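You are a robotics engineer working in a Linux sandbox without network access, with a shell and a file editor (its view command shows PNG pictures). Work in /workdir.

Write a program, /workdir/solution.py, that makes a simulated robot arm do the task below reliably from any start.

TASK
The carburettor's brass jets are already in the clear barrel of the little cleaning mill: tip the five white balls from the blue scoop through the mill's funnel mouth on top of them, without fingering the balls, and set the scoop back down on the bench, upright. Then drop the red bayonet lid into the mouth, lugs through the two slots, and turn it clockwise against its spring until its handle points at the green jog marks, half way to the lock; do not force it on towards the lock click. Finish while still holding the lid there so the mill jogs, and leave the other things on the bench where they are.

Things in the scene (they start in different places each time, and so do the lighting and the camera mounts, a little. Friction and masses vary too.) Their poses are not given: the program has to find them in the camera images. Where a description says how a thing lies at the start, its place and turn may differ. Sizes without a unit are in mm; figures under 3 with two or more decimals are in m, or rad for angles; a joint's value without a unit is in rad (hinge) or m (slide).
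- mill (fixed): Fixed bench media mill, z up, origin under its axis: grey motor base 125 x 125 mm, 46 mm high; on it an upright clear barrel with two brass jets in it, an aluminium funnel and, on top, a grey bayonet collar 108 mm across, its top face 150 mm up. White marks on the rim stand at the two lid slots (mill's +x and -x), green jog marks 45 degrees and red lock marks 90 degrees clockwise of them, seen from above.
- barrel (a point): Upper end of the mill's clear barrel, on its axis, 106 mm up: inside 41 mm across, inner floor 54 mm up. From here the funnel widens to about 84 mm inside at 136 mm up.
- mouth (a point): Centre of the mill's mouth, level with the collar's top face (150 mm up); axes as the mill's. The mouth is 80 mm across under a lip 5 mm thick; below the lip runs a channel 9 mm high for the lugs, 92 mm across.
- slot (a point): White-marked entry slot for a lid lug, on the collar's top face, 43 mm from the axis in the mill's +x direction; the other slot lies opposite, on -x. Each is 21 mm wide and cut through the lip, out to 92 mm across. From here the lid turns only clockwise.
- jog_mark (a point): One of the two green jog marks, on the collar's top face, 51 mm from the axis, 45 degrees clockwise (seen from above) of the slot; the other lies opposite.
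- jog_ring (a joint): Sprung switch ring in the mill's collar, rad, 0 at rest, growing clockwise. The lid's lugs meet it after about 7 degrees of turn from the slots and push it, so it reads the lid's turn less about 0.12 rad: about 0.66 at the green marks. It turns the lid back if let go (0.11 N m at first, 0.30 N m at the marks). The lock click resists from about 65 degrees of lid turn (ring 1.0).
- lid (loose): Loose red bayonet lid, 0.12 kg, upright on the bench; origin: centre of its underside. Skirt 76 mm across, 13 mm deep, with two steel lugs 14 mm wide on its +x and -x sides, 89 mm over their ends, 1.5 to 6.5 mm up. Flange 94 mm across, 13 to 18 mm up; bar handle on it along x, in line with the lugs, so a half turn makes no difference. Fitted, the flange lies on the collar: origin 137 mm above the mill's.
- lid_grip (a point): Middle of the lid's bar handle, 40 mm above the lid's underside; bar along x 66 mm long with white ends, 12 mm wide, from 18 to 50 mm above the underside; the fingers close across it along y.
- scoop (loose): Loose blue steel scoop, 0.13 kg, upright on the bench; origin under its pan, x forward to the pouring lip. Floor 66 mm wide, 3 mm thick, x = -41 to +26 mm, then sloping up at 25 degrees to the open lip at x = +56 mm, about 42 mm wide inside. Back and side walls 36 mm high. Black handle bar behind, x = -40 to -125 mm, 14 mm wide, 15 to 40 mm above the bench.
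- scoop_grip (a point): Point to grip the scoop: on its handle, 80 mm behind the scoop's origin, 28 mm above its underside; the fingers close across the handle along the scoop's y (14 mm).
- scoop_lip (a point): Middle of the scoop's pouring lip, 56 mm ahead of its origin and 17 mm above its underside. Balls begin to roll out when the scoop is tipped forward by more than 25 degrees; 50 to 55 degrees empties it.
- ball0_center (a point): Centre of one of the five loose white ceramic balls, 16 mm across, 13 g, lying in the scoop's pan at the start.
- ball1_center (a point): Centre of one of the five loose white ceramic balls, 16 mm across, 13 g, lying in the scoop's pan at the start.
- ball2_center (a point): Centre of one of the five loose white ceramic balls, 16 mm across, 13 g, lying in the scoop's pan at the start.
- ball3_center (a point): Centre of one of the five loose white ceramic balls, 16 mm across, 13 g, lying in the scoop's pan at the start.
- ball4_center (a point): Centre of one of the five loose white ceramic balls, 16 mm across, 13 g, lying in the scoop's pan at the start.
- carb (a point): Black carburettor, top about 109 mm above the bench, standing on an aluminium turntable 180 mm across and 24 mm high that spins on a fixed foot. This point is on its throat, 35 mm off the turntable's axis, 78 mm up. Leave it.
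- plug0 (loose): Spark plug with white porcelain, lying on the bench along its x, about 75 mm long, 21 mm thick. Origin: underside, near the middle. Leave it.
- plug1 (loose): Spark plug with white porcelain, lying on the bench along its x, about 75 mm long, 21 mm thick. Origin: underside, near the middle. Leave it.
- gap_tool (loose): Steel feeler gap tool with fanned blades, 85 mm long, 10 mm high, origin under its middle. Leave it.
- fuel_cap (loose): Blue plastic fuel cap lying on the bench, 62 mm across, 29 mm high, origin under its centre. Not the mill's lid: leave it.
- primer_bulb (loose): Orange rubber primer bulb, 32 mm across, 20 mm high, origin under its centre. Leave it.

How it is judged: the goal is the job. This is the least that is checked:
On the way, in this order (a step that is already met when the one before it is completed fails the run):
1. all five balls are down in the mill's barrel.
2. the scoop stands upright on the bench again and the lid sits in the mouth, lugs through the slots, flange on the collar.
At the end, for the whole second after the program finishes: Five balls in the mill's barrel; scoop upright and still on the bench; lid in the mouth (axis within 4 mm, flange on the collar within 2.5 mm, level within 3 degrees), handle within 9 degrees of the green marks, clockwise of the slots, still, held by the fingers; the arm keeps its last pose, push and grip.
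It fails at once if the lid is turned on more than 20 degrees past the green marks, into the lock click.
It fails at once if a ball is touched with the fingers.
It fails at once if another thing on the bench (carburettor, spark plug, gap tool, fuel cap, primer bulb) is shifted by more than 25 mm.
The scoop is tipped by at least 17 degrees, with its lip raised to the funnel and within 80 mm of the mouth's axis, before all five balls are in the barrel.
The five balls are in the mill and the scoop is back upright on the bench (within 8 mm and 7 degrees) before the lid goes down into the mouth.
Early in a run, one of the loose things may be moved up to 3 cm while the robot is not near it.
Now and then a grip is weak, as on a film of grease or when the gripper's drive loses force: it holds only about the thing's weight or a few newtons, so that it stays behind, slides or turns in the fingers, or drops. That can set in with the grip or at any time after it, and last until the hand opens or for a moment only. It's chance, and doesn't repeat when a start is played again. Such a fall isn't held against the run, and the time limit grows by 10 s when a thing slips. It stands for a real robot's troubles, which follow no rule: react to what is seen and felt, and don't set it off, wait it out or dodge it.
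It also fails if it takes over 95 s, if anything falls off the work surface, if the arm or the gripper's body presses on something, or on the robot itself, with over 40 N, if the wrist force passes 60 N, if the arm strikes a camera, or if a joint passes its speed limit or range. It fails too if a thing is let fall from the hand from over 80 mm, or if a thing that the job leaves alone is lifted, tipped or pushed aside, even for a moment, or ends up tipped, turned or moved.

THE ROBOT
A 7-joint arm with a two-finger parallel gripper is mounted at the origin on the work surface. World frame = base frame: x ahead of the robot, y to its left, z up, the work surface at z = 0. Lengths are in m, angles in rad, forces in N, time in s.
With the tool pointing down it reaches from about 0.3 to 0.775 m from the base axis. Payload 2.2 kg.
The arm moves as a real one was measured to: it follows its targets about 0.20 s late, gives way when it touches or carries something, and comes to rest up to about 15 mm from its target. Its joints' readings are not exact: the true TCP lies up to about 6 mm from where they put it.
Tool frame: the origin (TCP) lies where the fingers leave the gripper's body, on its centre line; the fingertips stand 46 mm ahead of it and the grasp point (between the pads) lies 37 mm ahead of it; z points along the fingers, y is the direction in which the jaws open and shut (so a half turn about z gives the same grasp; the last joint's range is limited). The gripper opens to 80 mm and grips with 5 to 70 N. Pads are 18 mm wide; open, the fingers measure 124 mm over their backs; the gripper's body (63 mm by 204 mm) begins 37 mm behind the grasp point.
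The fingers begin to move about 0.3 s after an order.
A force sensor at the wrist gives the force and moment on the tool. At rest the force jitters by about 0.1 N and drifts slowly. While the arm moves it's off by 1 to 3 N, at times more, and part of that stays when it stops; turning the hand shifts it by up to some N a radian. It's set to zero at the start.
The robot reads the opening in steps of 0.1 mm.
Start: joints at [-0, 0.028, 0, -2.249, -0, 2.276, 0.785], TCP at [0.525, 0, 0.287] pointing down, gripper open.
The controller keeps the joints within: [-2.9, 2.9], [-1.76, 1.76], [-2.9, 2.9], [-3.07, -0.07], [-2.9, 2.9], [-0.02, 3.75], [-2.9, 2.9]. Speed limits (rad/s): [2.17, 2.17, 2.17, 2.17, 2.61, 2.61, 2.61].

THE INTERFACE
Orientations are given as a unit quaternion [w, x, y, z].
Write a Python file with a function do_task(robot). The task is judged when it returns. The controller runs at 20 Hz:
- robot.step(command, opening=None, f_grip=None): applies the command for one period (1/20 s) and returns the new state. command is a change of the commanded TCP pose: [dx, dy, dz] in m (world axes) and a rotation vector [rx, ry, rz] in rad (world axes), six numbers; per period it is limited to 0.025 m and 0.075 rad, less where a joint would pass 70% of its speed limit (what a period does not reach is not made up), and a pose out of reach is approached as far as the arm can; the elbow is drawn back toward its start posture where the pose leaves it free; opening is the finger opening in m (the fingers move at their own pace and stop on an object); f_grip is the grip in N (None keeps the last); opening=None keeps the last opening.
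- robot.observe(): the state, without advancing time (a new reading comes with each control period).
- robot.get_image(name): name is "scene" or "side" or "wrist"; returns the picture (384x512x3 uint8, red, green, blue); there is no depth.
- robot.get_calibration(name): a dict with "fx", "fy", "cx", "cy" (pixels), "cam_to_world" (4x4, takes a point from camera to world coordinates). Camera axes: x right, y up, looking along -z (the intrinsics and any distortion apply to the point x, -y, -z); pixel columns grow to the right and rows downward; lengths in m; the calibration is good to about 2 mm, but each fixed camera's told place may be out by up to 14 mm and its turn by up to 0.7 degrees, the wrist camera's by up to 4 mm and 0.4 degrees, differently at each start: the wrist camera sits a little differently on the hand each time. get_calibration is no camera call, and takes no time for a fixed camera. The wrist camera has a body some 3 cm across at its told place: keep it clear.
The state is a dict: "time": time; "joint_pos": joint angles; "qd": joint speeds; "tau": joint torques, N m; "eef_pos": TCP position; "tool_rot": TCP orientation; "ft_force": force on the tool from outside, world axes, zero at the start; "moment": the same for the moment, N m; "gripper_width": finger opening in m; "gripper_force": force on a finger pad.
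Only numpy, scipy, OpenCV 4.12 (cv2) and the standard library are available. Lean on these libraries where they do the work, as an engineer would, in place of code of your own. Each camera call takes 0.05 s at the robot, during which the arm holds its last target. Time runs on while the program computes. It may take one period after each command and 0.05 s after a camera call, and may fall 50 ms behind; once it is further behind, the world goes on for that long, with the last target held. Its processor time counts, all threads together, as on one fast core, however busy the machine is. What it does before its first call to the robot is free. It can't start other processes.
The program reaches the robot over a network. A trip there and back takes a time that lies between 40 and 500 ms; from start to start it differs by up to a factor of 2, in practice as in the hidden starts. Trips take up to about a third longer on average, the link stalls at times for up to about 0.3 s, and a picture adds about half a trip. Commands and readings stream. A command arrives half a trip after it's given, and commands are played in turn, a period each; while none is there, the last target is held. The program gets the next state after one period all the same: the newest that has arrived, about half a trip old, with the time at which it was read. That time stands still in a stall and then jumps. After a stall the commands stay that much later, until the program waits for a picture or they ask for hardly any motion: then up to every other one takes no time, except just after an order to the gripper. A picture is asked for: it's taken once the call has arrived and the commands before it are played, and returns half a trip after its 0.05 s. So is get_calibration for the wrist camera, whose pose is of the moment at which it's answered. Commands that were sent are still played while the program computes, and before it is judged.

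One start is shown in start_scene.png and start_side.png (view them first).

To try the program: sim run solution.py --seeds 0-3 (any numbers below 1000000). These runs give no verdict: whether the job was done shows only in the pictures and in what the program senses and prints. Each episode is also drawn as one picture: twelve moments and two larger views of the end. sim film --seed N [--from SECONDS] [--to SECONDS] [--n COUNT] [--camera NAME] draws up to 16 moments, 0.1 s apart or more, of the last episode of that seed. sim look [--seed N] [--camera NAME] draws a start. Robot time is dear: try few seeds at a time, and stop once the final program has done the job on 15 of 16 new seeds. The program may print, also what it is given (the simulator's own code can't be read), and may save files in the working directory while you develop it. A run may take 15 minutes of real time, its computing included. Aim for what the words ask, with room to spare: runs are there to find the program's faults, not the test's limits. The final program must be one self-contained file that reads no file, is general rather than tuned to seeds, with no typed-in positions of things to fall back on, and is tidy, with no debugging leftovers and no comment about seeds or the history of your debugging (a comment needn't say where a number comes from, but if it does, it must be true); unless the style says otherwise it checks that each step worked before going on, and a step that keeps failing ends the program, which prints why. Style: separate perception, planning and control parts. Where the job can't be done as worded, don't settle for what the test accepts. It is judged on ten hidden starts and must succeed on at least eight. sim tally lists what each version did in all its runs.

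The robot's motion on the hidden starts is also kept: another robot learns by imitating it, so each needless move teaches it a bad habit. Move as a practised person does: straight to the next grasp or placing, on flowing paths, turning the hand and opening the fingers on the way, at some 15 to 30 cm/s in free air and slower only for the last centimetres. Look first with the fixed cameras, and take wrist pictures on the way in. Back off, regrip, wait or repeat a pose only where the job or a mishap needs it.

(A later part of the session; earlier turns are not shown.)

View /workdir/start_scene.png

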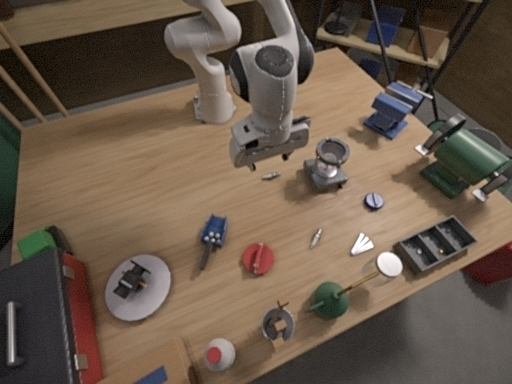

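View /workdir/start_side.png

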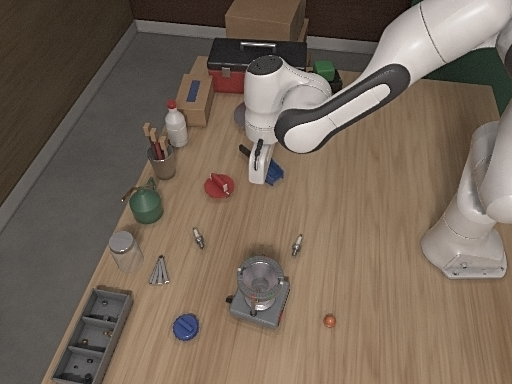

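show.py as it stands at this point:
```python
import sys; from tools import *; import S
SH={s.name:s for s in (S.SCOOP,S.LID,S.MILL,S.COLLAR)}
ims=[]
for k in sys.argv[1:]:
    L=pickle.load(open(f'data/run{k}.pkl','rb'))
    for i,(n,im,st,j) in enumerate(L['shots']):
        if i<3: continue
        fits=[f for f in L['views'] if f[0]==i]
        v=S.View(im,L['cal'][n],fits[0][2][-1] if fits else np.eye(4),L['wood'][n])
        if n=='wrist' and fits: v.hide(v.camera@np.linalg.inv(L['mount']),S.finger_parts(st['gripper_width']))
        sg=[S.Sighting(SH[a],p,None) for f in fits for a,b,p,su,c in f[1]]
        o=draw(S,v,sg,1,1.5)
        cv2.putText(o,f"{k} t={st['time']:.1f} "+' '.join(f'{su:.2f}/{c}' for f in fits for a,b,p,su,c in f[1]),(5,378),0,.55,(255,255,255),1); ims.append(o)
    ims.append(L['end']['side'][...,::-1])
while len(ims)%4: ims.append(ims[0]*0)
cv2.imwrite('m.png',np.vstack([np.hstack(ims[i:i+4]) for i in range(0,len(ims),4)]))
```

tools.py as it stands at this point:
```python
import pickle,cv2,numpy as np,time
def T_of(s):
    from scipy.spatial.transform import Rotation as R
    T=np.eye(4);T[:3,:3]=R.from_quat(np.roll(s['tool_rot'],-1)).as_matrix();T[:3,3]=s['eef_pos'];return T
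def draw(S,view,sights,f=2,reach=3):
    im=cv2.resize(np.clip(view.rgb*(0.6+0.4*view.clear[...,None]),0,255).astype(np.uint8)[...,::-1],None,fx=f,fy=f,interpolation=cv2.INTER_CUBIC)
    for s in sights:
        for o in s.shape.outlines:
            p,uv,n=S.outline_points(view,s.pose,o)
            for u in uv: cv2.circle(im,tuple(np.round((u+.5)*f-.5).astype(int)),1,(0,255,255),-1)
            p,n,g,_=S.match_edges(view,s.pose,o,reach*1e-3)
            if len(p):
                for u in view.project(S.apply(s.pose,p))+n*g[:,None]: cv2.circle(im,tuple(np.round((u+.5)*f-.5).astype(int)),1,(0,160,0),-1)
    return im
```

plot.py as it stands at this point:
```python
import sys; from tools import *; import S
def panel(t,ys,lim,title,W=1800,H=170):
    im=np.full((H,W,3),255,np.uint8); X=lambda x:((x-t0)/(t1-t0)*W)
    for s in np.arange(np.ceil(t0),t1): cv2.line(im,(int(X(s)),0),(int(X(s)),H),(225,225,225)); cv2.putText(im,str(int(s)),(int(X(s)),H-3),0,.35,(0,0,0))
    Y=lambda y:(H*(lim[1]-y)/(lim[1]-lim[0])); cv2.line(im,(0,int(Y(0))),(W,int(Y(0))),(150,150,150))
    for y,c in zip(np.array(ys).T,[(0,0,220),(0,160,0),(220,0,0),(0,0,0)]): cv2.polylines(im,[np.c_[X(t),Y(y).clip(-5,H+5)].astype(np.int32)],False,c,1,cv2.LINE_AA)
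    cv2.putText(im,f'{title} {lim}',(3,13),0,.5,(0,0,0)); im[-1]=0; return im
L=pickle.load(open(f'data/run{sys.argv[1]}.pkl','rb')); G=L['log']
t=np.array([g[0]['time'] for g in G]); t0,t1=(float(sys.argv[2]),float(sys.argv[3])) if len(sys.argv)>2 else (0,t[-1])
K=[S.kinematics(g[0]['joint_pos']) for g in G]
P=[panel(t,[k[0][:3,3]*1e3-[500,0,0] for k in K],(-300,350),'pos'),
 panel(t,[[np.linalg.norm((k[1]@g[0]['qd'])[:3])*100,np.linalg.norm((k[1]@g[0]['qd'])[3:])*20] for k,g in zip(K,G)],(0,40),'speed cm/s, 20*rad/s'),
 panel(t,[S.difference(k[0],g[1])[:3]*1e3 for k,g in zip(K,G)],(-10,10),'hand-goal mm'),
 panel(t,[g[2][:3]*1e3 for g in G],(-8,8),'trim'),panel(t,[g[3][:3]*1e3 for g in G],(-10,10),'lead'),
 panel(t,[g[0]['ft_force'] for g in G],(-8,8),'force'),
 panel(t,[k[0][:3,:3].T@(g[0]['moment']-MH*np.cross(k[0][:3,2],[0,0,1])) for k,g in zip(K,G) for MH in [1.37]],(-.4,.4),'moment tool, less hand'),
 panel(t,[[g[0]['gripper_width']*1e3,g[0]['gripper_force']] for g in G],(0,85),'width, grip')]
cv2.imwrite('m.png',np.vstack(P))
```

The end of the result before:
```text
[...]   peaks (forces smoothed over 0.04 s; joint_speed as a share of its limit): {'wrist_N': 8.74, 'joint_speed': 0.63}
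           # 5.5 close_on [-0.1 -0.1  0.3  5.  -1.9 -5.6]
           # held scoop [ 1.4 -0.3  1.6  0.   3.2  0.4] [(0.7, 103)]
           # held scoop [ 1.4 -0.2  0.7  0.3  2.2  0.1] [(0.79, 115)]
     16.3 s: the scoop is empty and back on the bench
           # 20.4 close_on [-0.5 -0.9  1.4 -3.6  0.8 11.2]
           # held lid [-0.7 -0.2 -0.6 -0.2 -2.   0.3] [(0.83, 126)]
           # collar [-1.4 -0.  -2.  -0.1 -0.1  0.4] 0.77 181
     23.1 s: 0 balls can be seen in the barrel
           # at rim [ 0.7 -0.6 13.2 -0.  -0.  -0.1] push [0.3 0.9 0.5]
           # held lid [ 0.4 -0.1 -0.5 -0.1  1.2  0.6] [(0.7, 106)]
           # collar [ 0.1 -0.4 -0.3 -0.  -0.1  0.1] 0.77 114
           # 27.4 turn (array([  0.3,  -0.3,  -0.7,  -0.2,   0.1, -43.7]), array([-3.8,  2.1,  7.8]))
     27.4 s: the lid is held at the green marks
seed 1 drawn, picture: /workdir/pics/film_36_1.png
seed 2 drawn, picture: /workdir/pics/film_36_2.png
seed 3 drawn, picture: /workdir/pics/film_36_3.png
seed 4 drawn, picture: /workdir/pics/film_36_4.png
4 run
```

```bash
cd /workdir; python3 show.py 1 2; cp m.png m2.png; sed -i 's/g\[3\]\[:3\]\*1e3 for g in G\],(-10,10)/g[3][:3]*1e3 for g in G],(-20,20)/' plot.py; python3 plot.py 2
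```

View /workdir/m.png

View /workdir/m2.png

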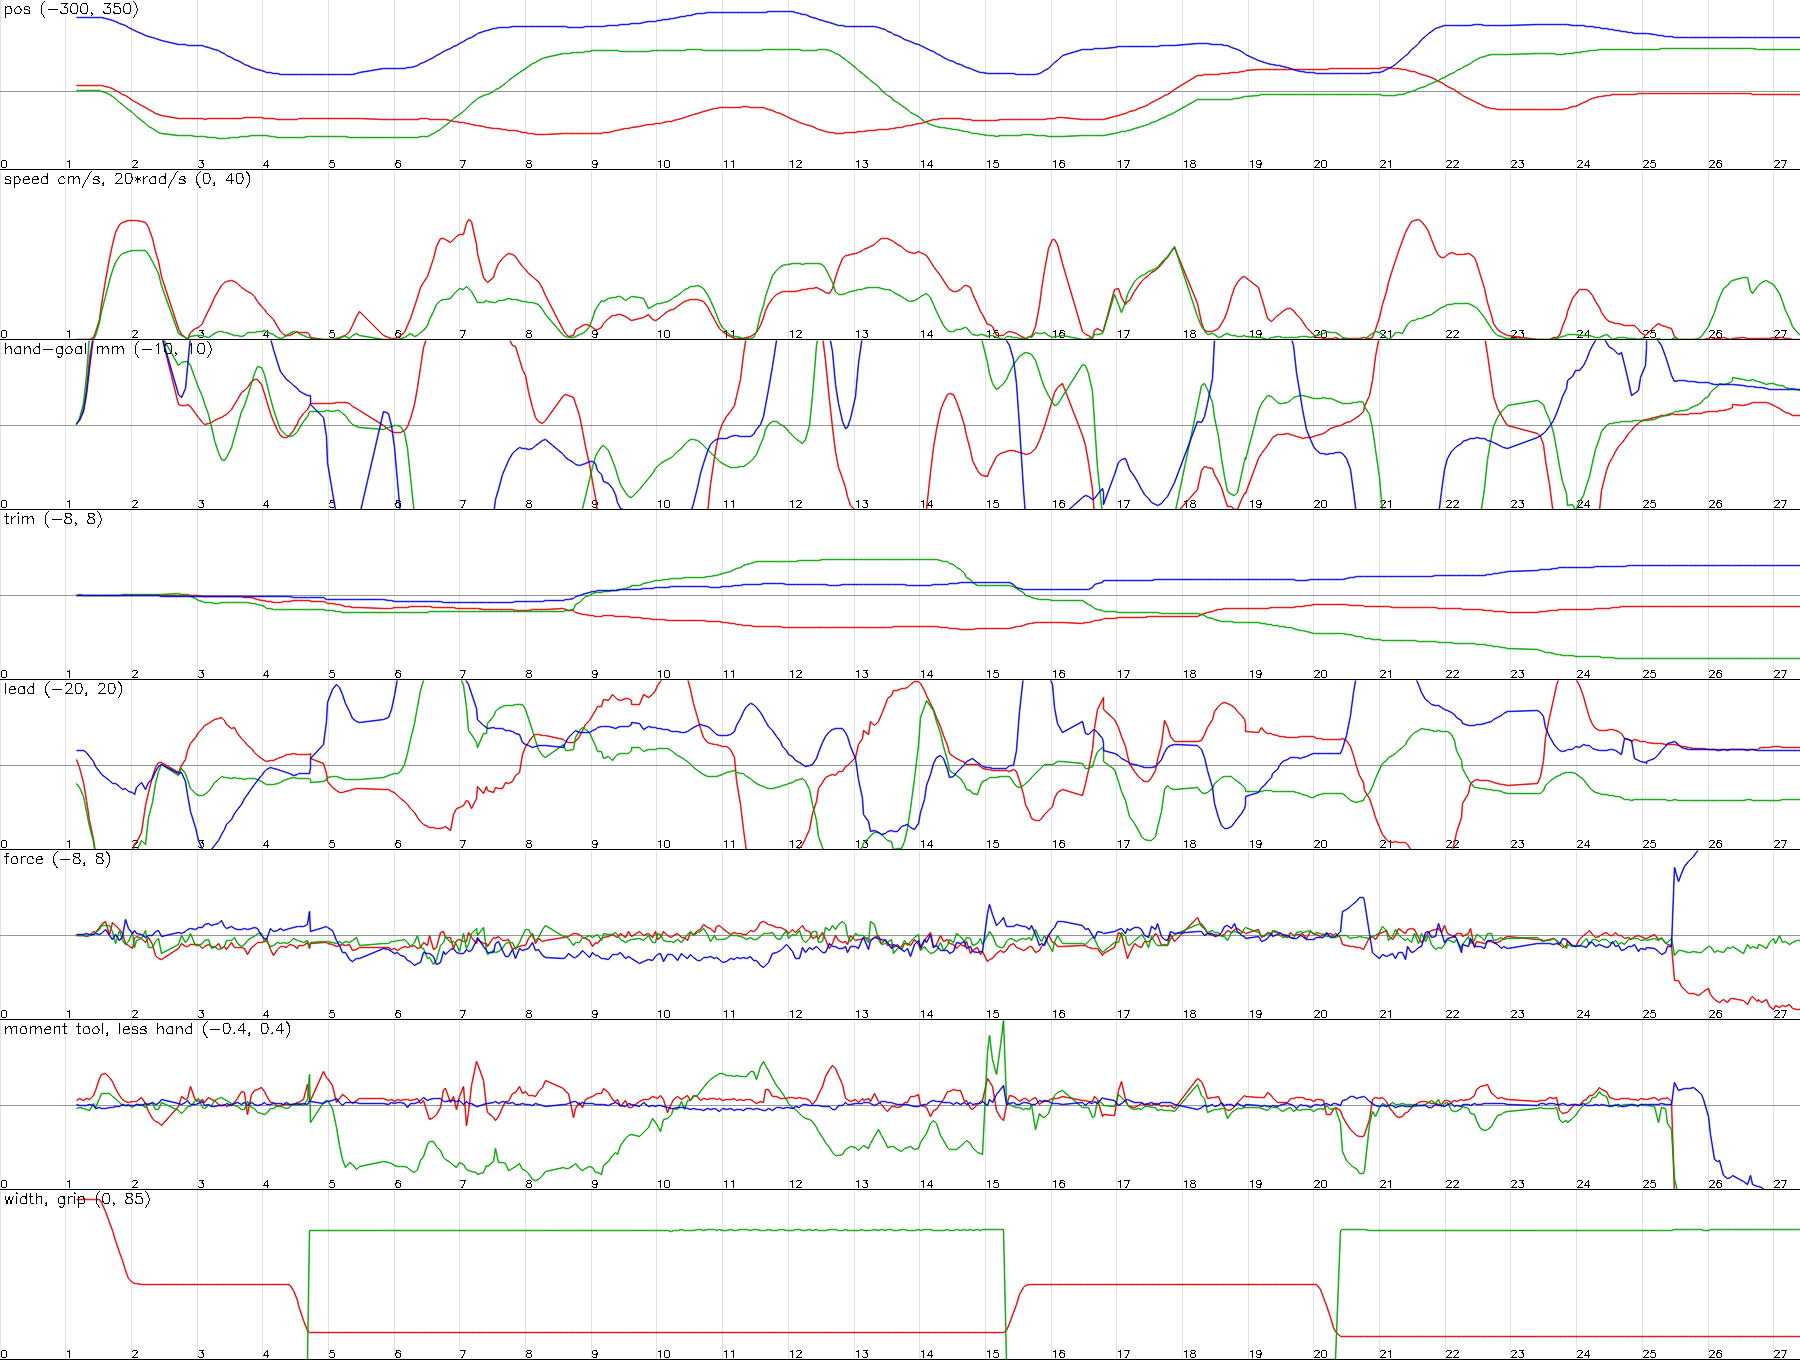

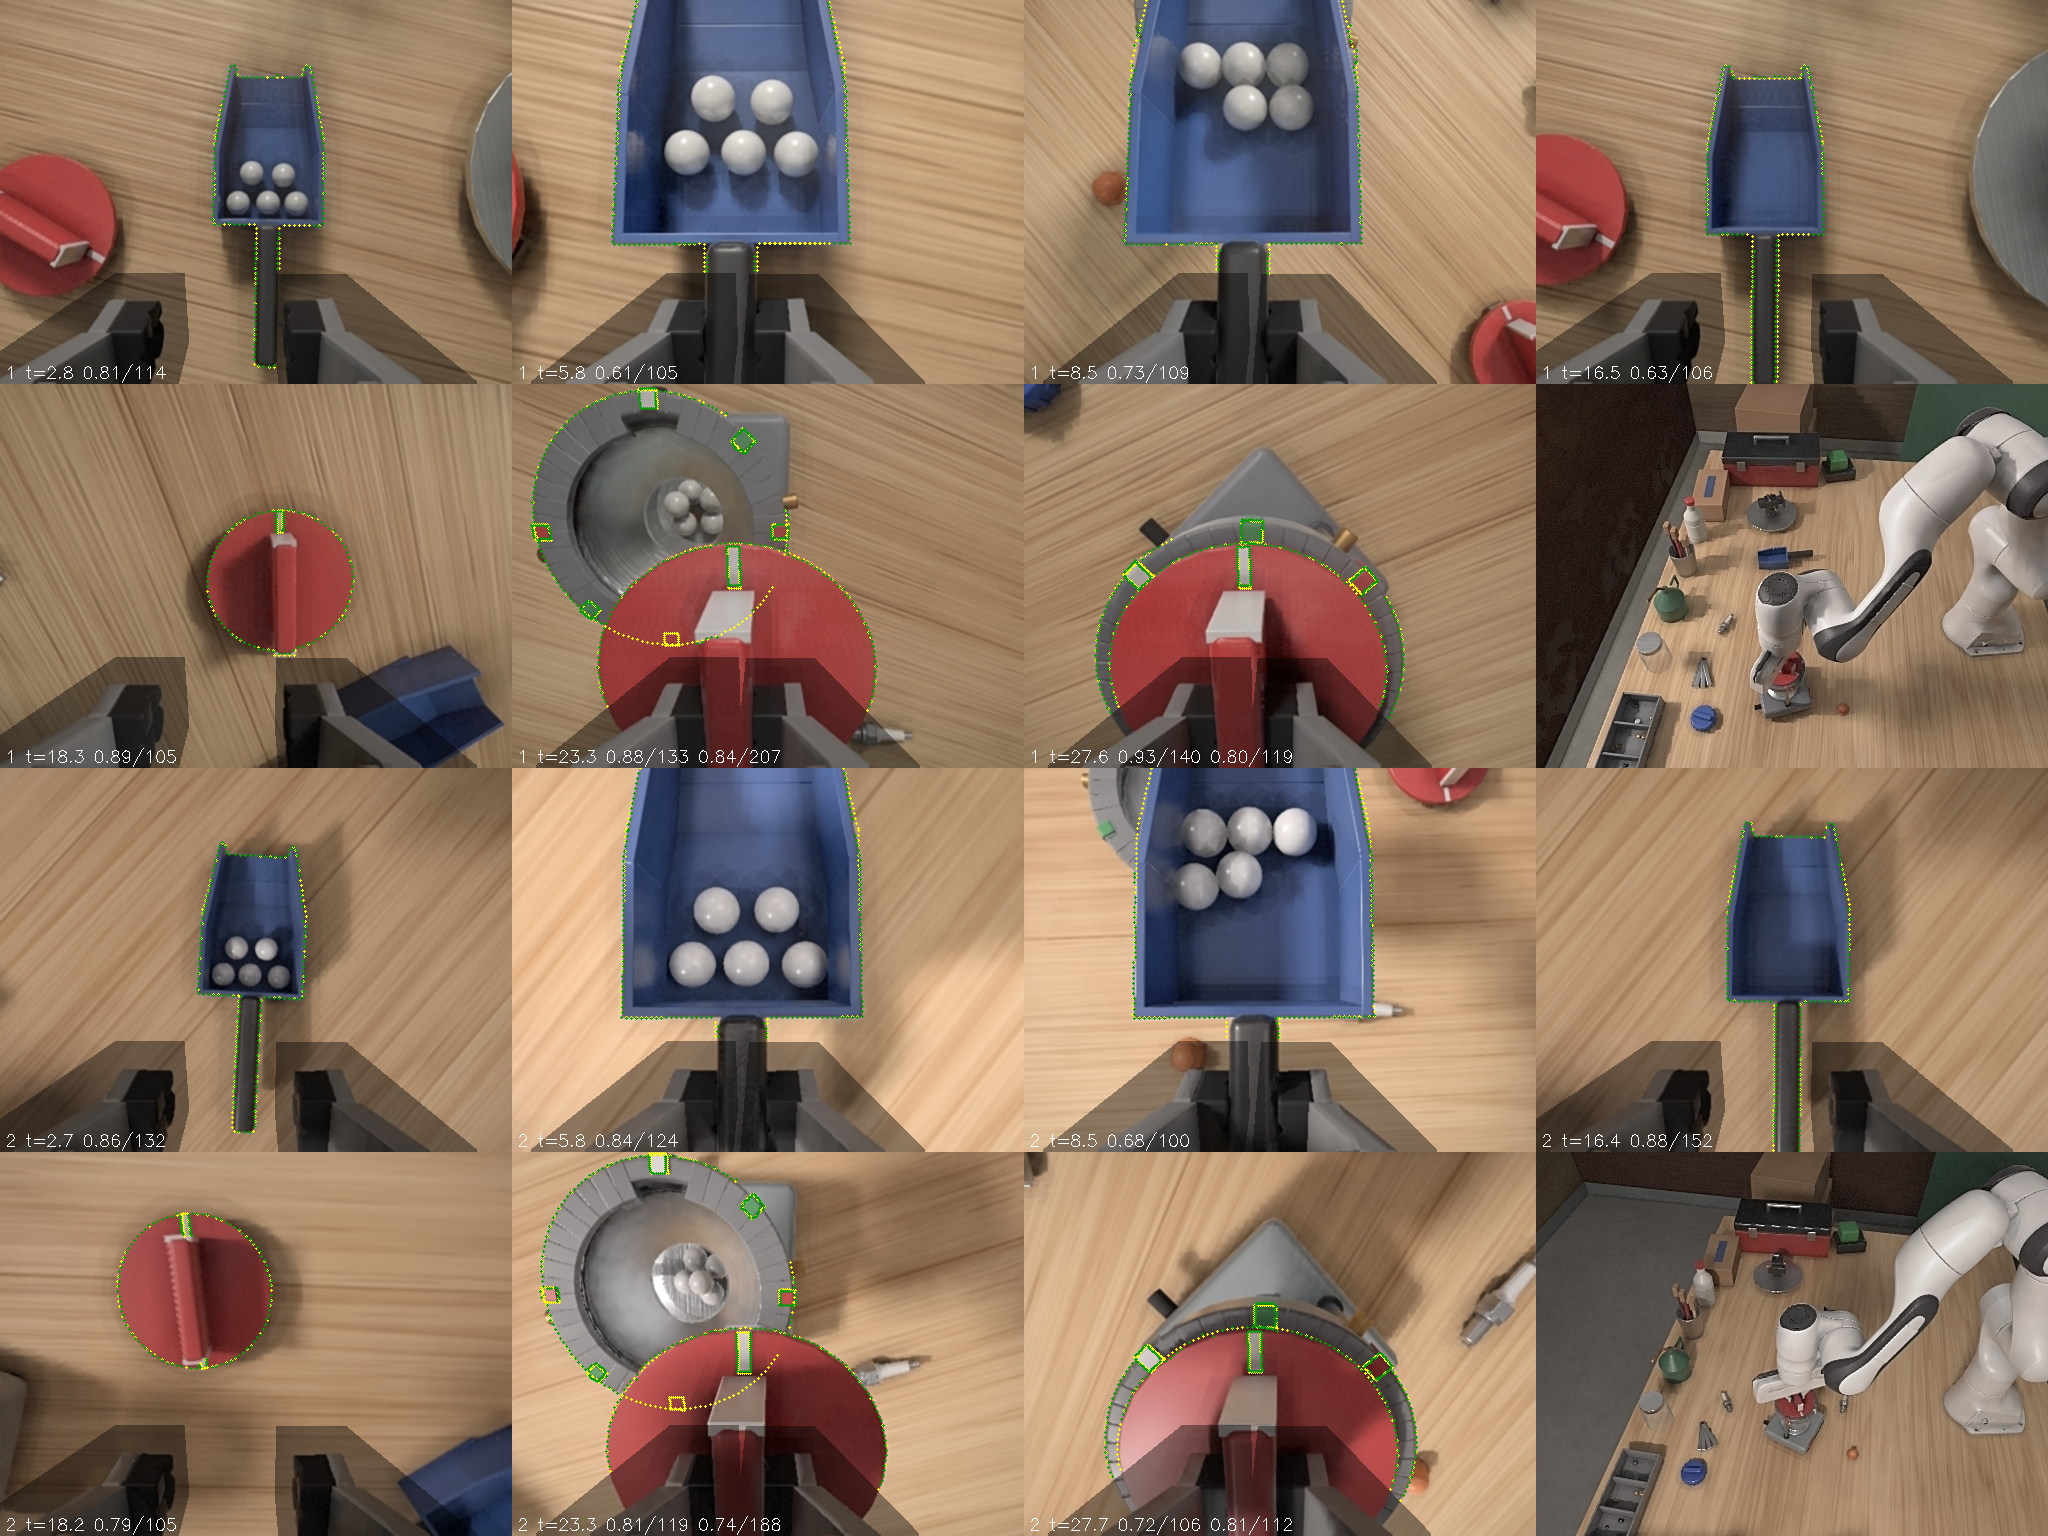

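```bash
cd /workdir; python3 - <<'E'
from tools import *; import S
np.set_printoptions(precision=2,suppress=True,linewidth=220)
for k in (1,2,3,4):
    G=pickle.load(open(f'data/run{k}.pkl','rb'))['log']; V=np.array([g[0]['qd'] for g in G]);Q=np.array([g[0]['joint_pos'] for g in G]); print(k,abs(V).max(0),[round(G[i][0]['time'],1) for i in abs(V).argmax(0)],Q.min(0),Q.max(0))
G=pickle.load(open(f'data/run2.pkl','rb'))['log']
for g in G:
    t=g[0]['time']
    if 6.2<t<8.5 or 16.2<t<18.6: print(round(t,2),g[1][:3,3]*1e3,S.kinematics(g[0]['joint_pos'])[0][:3,3]*1e3,g[0]['qd'],g[0]['joint_pos'][[0,2]])
E
```

```text
1 [0.65 0.74 0.49 0.97 1.14 1.23 1.76] [2.5, 11.8, 12.7, 12.0, 2.4, 12.4, 2.4] [-0.68 -0.23 -0.31 -2.71 -0.31  1.46 -0.88] [ 0.5   0.59  0.51 -1.76  1.12  3.1   1.62]
2 [1.45 0.81 1.15 0.93 1.81 1.28 1.77] [13.7, 16.1, 3.9, 12.0, 6.8, 12.5, 2.4] [-0.94 -0.5  -0.24 -3.   -1.87  1.53  0.7 ] [ 0.39  0.62  0.57 -2.    0.15  3.09  2.86]
3 [0.31 0.69 0.27 0.87 1.48 1.17 1.45] [14.2, 21.7, 18.2, 13.0, 12.3, 13.0, 12.3] [-0.1  -0.15 -0.27 -2.55 -0.48  1.86 -0.82] [ 0.54  0.62  0.07 -1.72  0.97  2.7   1.79]
4 [0.57 0.66 0.27 0.56 1.17 0.62 1.63] [17.6, 21.4, 17.6, 2.9, 12.7, 12.1, 2.0] [-0.53  0.03 -0.14 -2.26 -0.65  1.82 -1.55] [ 0.39  0.83  0.28 -1.6   0.43  2.44  2.13]
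6.21 [ 394.19 -171.58  113.48] [ 394.05 -174.36   90.22] [-0.   -0.11 -0.   -0.04  0.03  0.05 -0.  ] [-0.92  0.34]
6.25 [ 393.37 -168.11  121.02] [ 394.18 -174.27   91.96] [-0.   -0.16 -0.   -0.08  0.2   0.07 -0.11] [-0.92  0.34]
6.31 [ 392.1  -162.74  128.5 ] [ 394.45 -174.15   95.67] [-0.   -0.26  0.   -0.15  0.53  0.11 -0.46] [-0.92  0.34]
6.35 [ 390.39 -155.47  135.78] [ 394.79 -173.99   99.37] [ 0.   -0.34 -0.   -0.2   0.75  0.14 -0.69] [-0.92  0.34]
6.41 [ 388.32 -146.61  142.9 ] [ 395.07 -173.55  105.79] [ 0.01 -0.44  0.01 -0.28  0.99  0.17 -0.95] [-0.92  0.34]
6.45 [ 386.03 -136.69  149.92] [ 395.18 -172.81  111.17] [ 0.02 -0.5   0.02 -0.33  1.07  0.17 -1.05] [-0.92  0.34]
6.5 [ 383.65 -126.24  156.88] [ 395.12 -170.91  118.  ] [ 0.05 -0.55  0.06 -0.38  1.14  0.17 -1.1 ] [-0.92  0.34]
6.54 [ 381.28 -115.68  163.82] [ 394.94 -168.04  123.81] [ 0.09 -0.59  0.09 -0.44  1.2   0.17 -1.17] [-0.91  0.34]
6.6 [ 378.95 -105.16  170.77] [ 394.44 -161.77  131.99] [ 0.15 -0.65  0.14 -0.51  1.3   0.18 -1.25] [-0.91  0.35]
6.65 [376.67 -94.68 177.71] [ 393.82 -154.34  138.97] [ 0.23 -0.7   0.16 -0.57  1.42  0.19 -1.34] [-0.9   0.36]
6.71 [374.43 -84.24 184.66] [ 392.93 -143.75  147.11] [ 0.33 -0.75  0.17 -0.61  1.6   0.16 -1.45] [-0.88  0.37]
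6.76 [372.24 -73.84 191.6 ] [ 391.83 -133.96  153.89] [ 0.45 -0.77  0.12 -0.63  1.71  0.12 -1.52] [-0.86  0.37]
6.78 [370.1  -63.48 198.55] [ 391.4  -130.7   156.09] [ 0.51 -0.78  0.09 -0.62  1.73  0.1  -1.53] [-0.85  0.37]
6.85 [368.01 -53.15 205.49] [ 388.82 -116.28  165.43] [ 0.73 -0.78 -0.05 -0.6   1.81 -0.   -1.56] [-0.81  0.38]
6.91 [365.96 -42.85 212.43] [ 386.47 -104.94  172.47] [ 0.99 -0.78 -0.27 -0.58  1.76  0.   -1.53] [-0.76  0.37]
6.95 [363.97 -32.59 219.38] [384.72 -96.62 177.65] [ 1.15 -0.78 -0.41 -0.56  1.63 -0.   -1.43] [-0.71  0.35]
6.99 [362.04 -22.38 226.22] [382.92 -88.03 183.01] [ 1.26 -0.78 -0.49 -0.51  1.46 -0.1  -1.29] [-0.66  0.33]
7.05 [360.18 -12.3  232.71] [379.96 -76.08 190.6 ] [ 1.35 -0.78 -0.58 -0.46  1.25 -0.25 -1.1 ] [-0.58  0.3 ]
7.11 [358.4   -2.43 238.48] [377.06 -63.51 198.36] [ 1.32 -0.78 -0.47 -0.35  0.99 -0.38 -0.82] [-0.51  0.27]
7.13 [356.72   7.14 243.21] [376.09 -57.59 201.83] [ 1.29 -0.77 -0.41 -0.31  0.9  -0.4  -0.69] [-0.47  0.26]
7.17 [355.14  16.38 246.71] [374.7  -47.52 207.68] [ 1.21 -0.73 -0.36 -0.26  0.78 -0.41 -0.55] [-0.42  0.24]
7.25 [353.66  25.28 248.97] [371.93 -31.42 217.53] [ 1.02 -0.64 -0.37 -0.22  0.61 -0.39 -0.48] [-0.34  0.22]
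7.28 [352.27  33.89 250.18] [370.77 -27.06 220.42] [ 0.96 -0.61 -0.39 -0.21  0.57 -0.38 -0.49] [-0.31  0.21]
7.36 [350.95  42.29 250.66] [366.7  -16.2  228.85] [ 0.82 -0.51 -0.47 -0.16  0.48 -0.37 -0.61] [-0.24  0.17]
7.41 [349.68  50.59 250.77] [364.12 -11.36 233.17] [ 0.75 -0.48 -0.42 -0.15  0.41 -0.36 -0.58] [-0.2   0.15]
7.42 [348.46  58.85 250.77] [363.29  -9.7  234.51] [ 0.72 -0.45 -0.38 -0.14  0.38 -0.34 -0.54] [-0.19  0.14]
7.51 [347.28  67.09 250.77] [359.91  -0.08 240.07] [ 0.56 -0.31 -0.15 -0.09  0.24 -0.21 -0.29] [-0.13  0.12]
7.55 [346.13  75.33 250.77] [358.49   5.92 241.95] [ 0.55 -0.26 -0.06 -0.07  0.24 -0.19 -0.21] [-0.11  0.12]
7.58 [345.03  83.55 250.77] [357.46  11.43 243.17] [ 0.54 -0.21  0.   -0.06  0.22 -0.15 -0.14] [-0.09  0.11]
7.65 [343.96  91.77 250.77] [355.43  23.53 244.93] [ 0.58 -0.15  0.   -0.05  0.2  -0.1  -0.08] [-0.06  0.11]
7.69 [342.94  99.98 250.77] [354.11  31.54 245.75] [ 0.59 -0.13  0.   -0.04  0.19 -0.09 -0.06] [-0.03  0.11]
7.74 [341.96 108.18 250.77] [352.43  41.46 246.54] [ 0.56 -0.09  0.04 -0.02  0.17 -0.06 -0.03] [-0.    0.12]
7.81 [341.01 116.37 250.77] [350.35  54.69 247.47] [ 0.51 -0.05  0.09 -0.    0.15 -0.03 -0.02] [0.03 0.12]
7.84 [340.11 124.56 250.77] [349.29  61.17 247.83] [ 0.48 -0.03  0.1   0.    0.14 -0.02 -0.02] [0.05 0.12]
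7.91 [339.27 132.6  250.77] [346.98  73.6  248.12] [ 0.43 -0.    0.12  0.    0.12 -0.   -0.03] [0.08 0.13]
7.96 [338.5  140.18 250.77] [345.02  82.25 248.02] [ 0.4   0.    0.12  0.    0.1   0.   -0.04] [0.1  0.14]
7.99 [337.86 146.89 250.77] [343.67  87.7  247.96] [ 0.38 -0.    0.12  0.    0.1  -0.   -0.05] [0.11 0.14]
8.05 [337.35 152.36 250.77] [341.27  96.82 247.89] [ 0.36  0.    0.12  0.01  0.08  0.   -0.06] [0.14 0.15]
8.11 [336.99 156.37 250.77] [339.03 105.44 248.06] [ 0.33  0.01  0.11  0.03  0.07 -0.   -0.07] [0.16 0.15]
8.16 [336.77 158.93 250.77] [337.62 112.59 248.38] [ 0.31  0.07  0.11  0.08  0.06  0.   -0.07] [0.17 0.16]
8.19 [336.65 160.29 250.77] [337.08 117.24 248.59] [ 0.29  0.1   0.1   0.11  0.05  0.   -0.07] [0.18 0.16]
8.26 [336.61 160.82 250.77] [336.84 125.85 248.97] [ 0.23  0.16  0.08  0.14  0.03  0.02 -0.07] [0.2  0.17]
8.31 [336.6  160.93 250.77] [337.18 131.49 249.05] [ 0.18  0.18  0.06  0.14  0.02  0.04 -0.06] [0.21 0.17]
16.48 [ 394.97 -174.2   170.64] [ 393.74 -167.06  162.12] [ 0.01 -0.09  0.   -0.08  0.11  0.01 -0.09] [-0.94  0.41]
16.52 [ 395.57 -173.72  170.69] [ 393.17 -166.76  162.4 ] [ 0.01 -0.05 -0.   -0.05  0.06  0.01 -0.05] [-0.94  0.41]
16.57 [ 397.08 -172.5   170.8 ] [ 392.62 -166.48  162.35] [ 0.   -0.01 -0.   -0.03  0.03  0.01 -0.03] [-0.94  0.41]
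16.62 [ 399.92 -170.21  171.02] [ 392.33 -166.3   162.23] [ 0.01 -0.01 -0.02 -0.02  0.    0.04  0.  ] [-0.94  0.41]
16.67 [ 404.33 -166.65  171.36] [ 392.34 -166.39  162.69] [ 0.04 -0.05 -0.07 -0.02  0.    0.06 -0.  ] [-0.94  0.41]
16.71 [ 410.31 -161.82  171.82] [ 392.54 -166.86  163.6 ] [ 0.08 -0.05 -0.09  0.    0.01  0.03  0.  ] [-0.94  0.4 ]
16.78 [ 417.61 -155.92  172.39] [ 392.99 -167.26  164.93] [ 0.12 -0.04 -0.08  0.   -0.    0.   -0.03] [-0.93  0.39]
16.79 [ 425.84 -149.28  173.02] [ 393.11 -167.19  165.06] [ 0.12 -0.04 -0.08  0.01 -0.   -0.   -0.05] [-0.93  0.39]
16.79 [ 434.53 -142.26  173.69] [ 393.11 -167.19  165.06] [ 0.12 -0.04 -0.08  0.01 -0.   -0.   -0.05] [-0.93  0.39]
16.79 [ 443.35 -135.14  174.37] [ 393.11 -167.19  165.06] [ 0.12 -0.04 -0.08  0.01 -0.   -0.   -0.05] [-0.93  0.39]
16.96 [ 452.17 -128.01  175.05] [ 403.21 -160.98  169.23] [ 0.29  0.01  0.03  0.1   0.87 -0.11 -1.08] [-0.9   0.39]
17.02 [ 460.99 -120.89  175.73] [ 409.92 -156.92  171.34] [ 0.27  0.03  0.06  0.13  0.66 -0.14 -0.76] [-0.88  0.4 ]
17.07 [ 469.81 -113.77  176.41] [ 413.52 -154.31  172.34] [ 0.22  0.03  0.05  0.11  0.44 -0.12 -0.51] [-0.87  0.4 ]
17.12 [ 478.63 -106.65  177.09] [ 417.55 -150.98  173.15] [ 0.17  0.06  0.09  0.1   0.55 -0.14 -0.74] [-0.85  0.4 ]
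17.17 [487.45 -99.52 177.76] [ 420.31 -148.61  173.27] [ 0.15  0.08  0.13  0.11  0.7  -0.16 -0.95] [-0.85  0.41]
17.19 [496.27 -92.4  178.44] [ 422.07 -147.14  173.25] [ 0.15  0.1   0.14  0.13  0.76 -0.18 -1.04] [-0.84  0.41]
17.27 [505.09 -85.28 179.12] [ 428.99 -141.72  173.07] [ 0.15  0.14  0.19  0.19  0.85 -0.24 -1.18] [-0.83  0.42]
17.33 [513.9  -78.16 179.8 ] [ 434.63 -137.37  172.94] [ 0.15  0.17  0.2   0.23  0.82 -0.27 -1.19] [-0.82  0.44]
17.38 [522.72 -71.04 180.48] [ 439.97 -133.38  172.92] [ 0.16  0.18  0.21  0.27  0.78 -0.31 -1.17] [-0.82  0.45]
17.43 [531.5  -63.95 181.16] [ 444.68 -129.85  172.97] [ 0.16  0.2   0.21  0.3   0.74 -0.33 -1.14] [-0.81  0.45]
17.48 [540.04 -57.05 181.82] [ 451.55 -124.58  173.14] [ 0.16  0.21  0.21  0.33  0.68 -0.36 -1.11] [-0.8   0.47]
17.53 [547.95 -50.66 182.43] [ 457.63 -119.71  173.32] [ 0.17  0.22  0.2   0.36  0.62 -0.39 -1.07] [-0.79  0.48]
17.58 [554.82 -45.12 182.95] [ 463.89 -114.72  173.62] [ 0.17  0.23  0.2   0.39  0.57 -0.41 -1.04] [-0.78  0.49]
17.62 [560.27 -40.71 183.37] [ 468.17 -111.21  173.85] [ 0.18  0.25  0.19  0.41  0.53 -0.43 -1.03] [-0.78  0.49]
17.68 [564.16 -37.58 183.67] [ 477.08 -103.99  174.43] [ 0.19  0.27  0.18  0.46  0.47 -0.48 -1.02] [-0.76  0.51]
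17.73 [566.55 -35.64 183.86] [484.21 -98.28 175.05] [ 0.2   0.3   0.18  0.51  0.43 -0.52 -1.02] [-0.76  0.51]
17.77 [567.76 -34.67 183.95] [490.38 -93.32 175.58] [ 0.2   0.32  0.17  0.55  0.39 -0.56 -1.02] [-0.75  0.52]
17.82 [568.2  -34.32 183.99] [496.86 -88.12 176.24] [ 0.22  0.34  0.17  0.59  0.36 -0.6  -1.03] [-0.74  0.53]
17.88 [568.28 -34.25 183.99] [506.35 -80.43 177.2 ] [ 0.24  0.38  0.16  0.66  0.31 -0.66 -1.04] [-0.73  0.54]
18.23 [568.31 -34.22 183.88] [560.66 -31.98 184.35] [ 0.14  0.18 -0.01  0.25  0.07 -0.16 -0.21] [-0.63  0.57]
18.29 [568.45 -34.08 183.38] [563.07 -29.47 183.69] [ 0.07  0.12 -0.01  0.13  0.03 -0.08 -0.13] [-0.62  0.57]
18.33 [568.8  -33.73 182.1 ] [563.96 -28.8  183.05] [ 0.03  0.09 -0.01  0.08  0.01 -0.05 -0.1 ] [-0.62  0.56]
18.38 [569.45 -33.07 179.7 ] [564.5  -28.94 182.27] [-0.    0.06 -0.02  0.04  0.03 -0.01 -0.09] [-0.62  0.56]
18.45 [570.47 -32.05 175.97] [565.31 -29.41 181.45] [ 0.04  0.05 -0.06  0.06  0.11 -0.   -0.12] [-0.62  0.56]
18.49 [571.85 -30.67 170.91] [566.   -29.77 181.08] [ 0.07  0.05 -0.09  0.07  0.1  -0.   -0.11] [-0.61  0.56]
18.54 [573.53 -28.98 164.72] [566.9  -30.28 180.49] [ 0.13  0.06 -0.15  0.07  0.06  0.   -0.08] [-0.61  0.55]
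```

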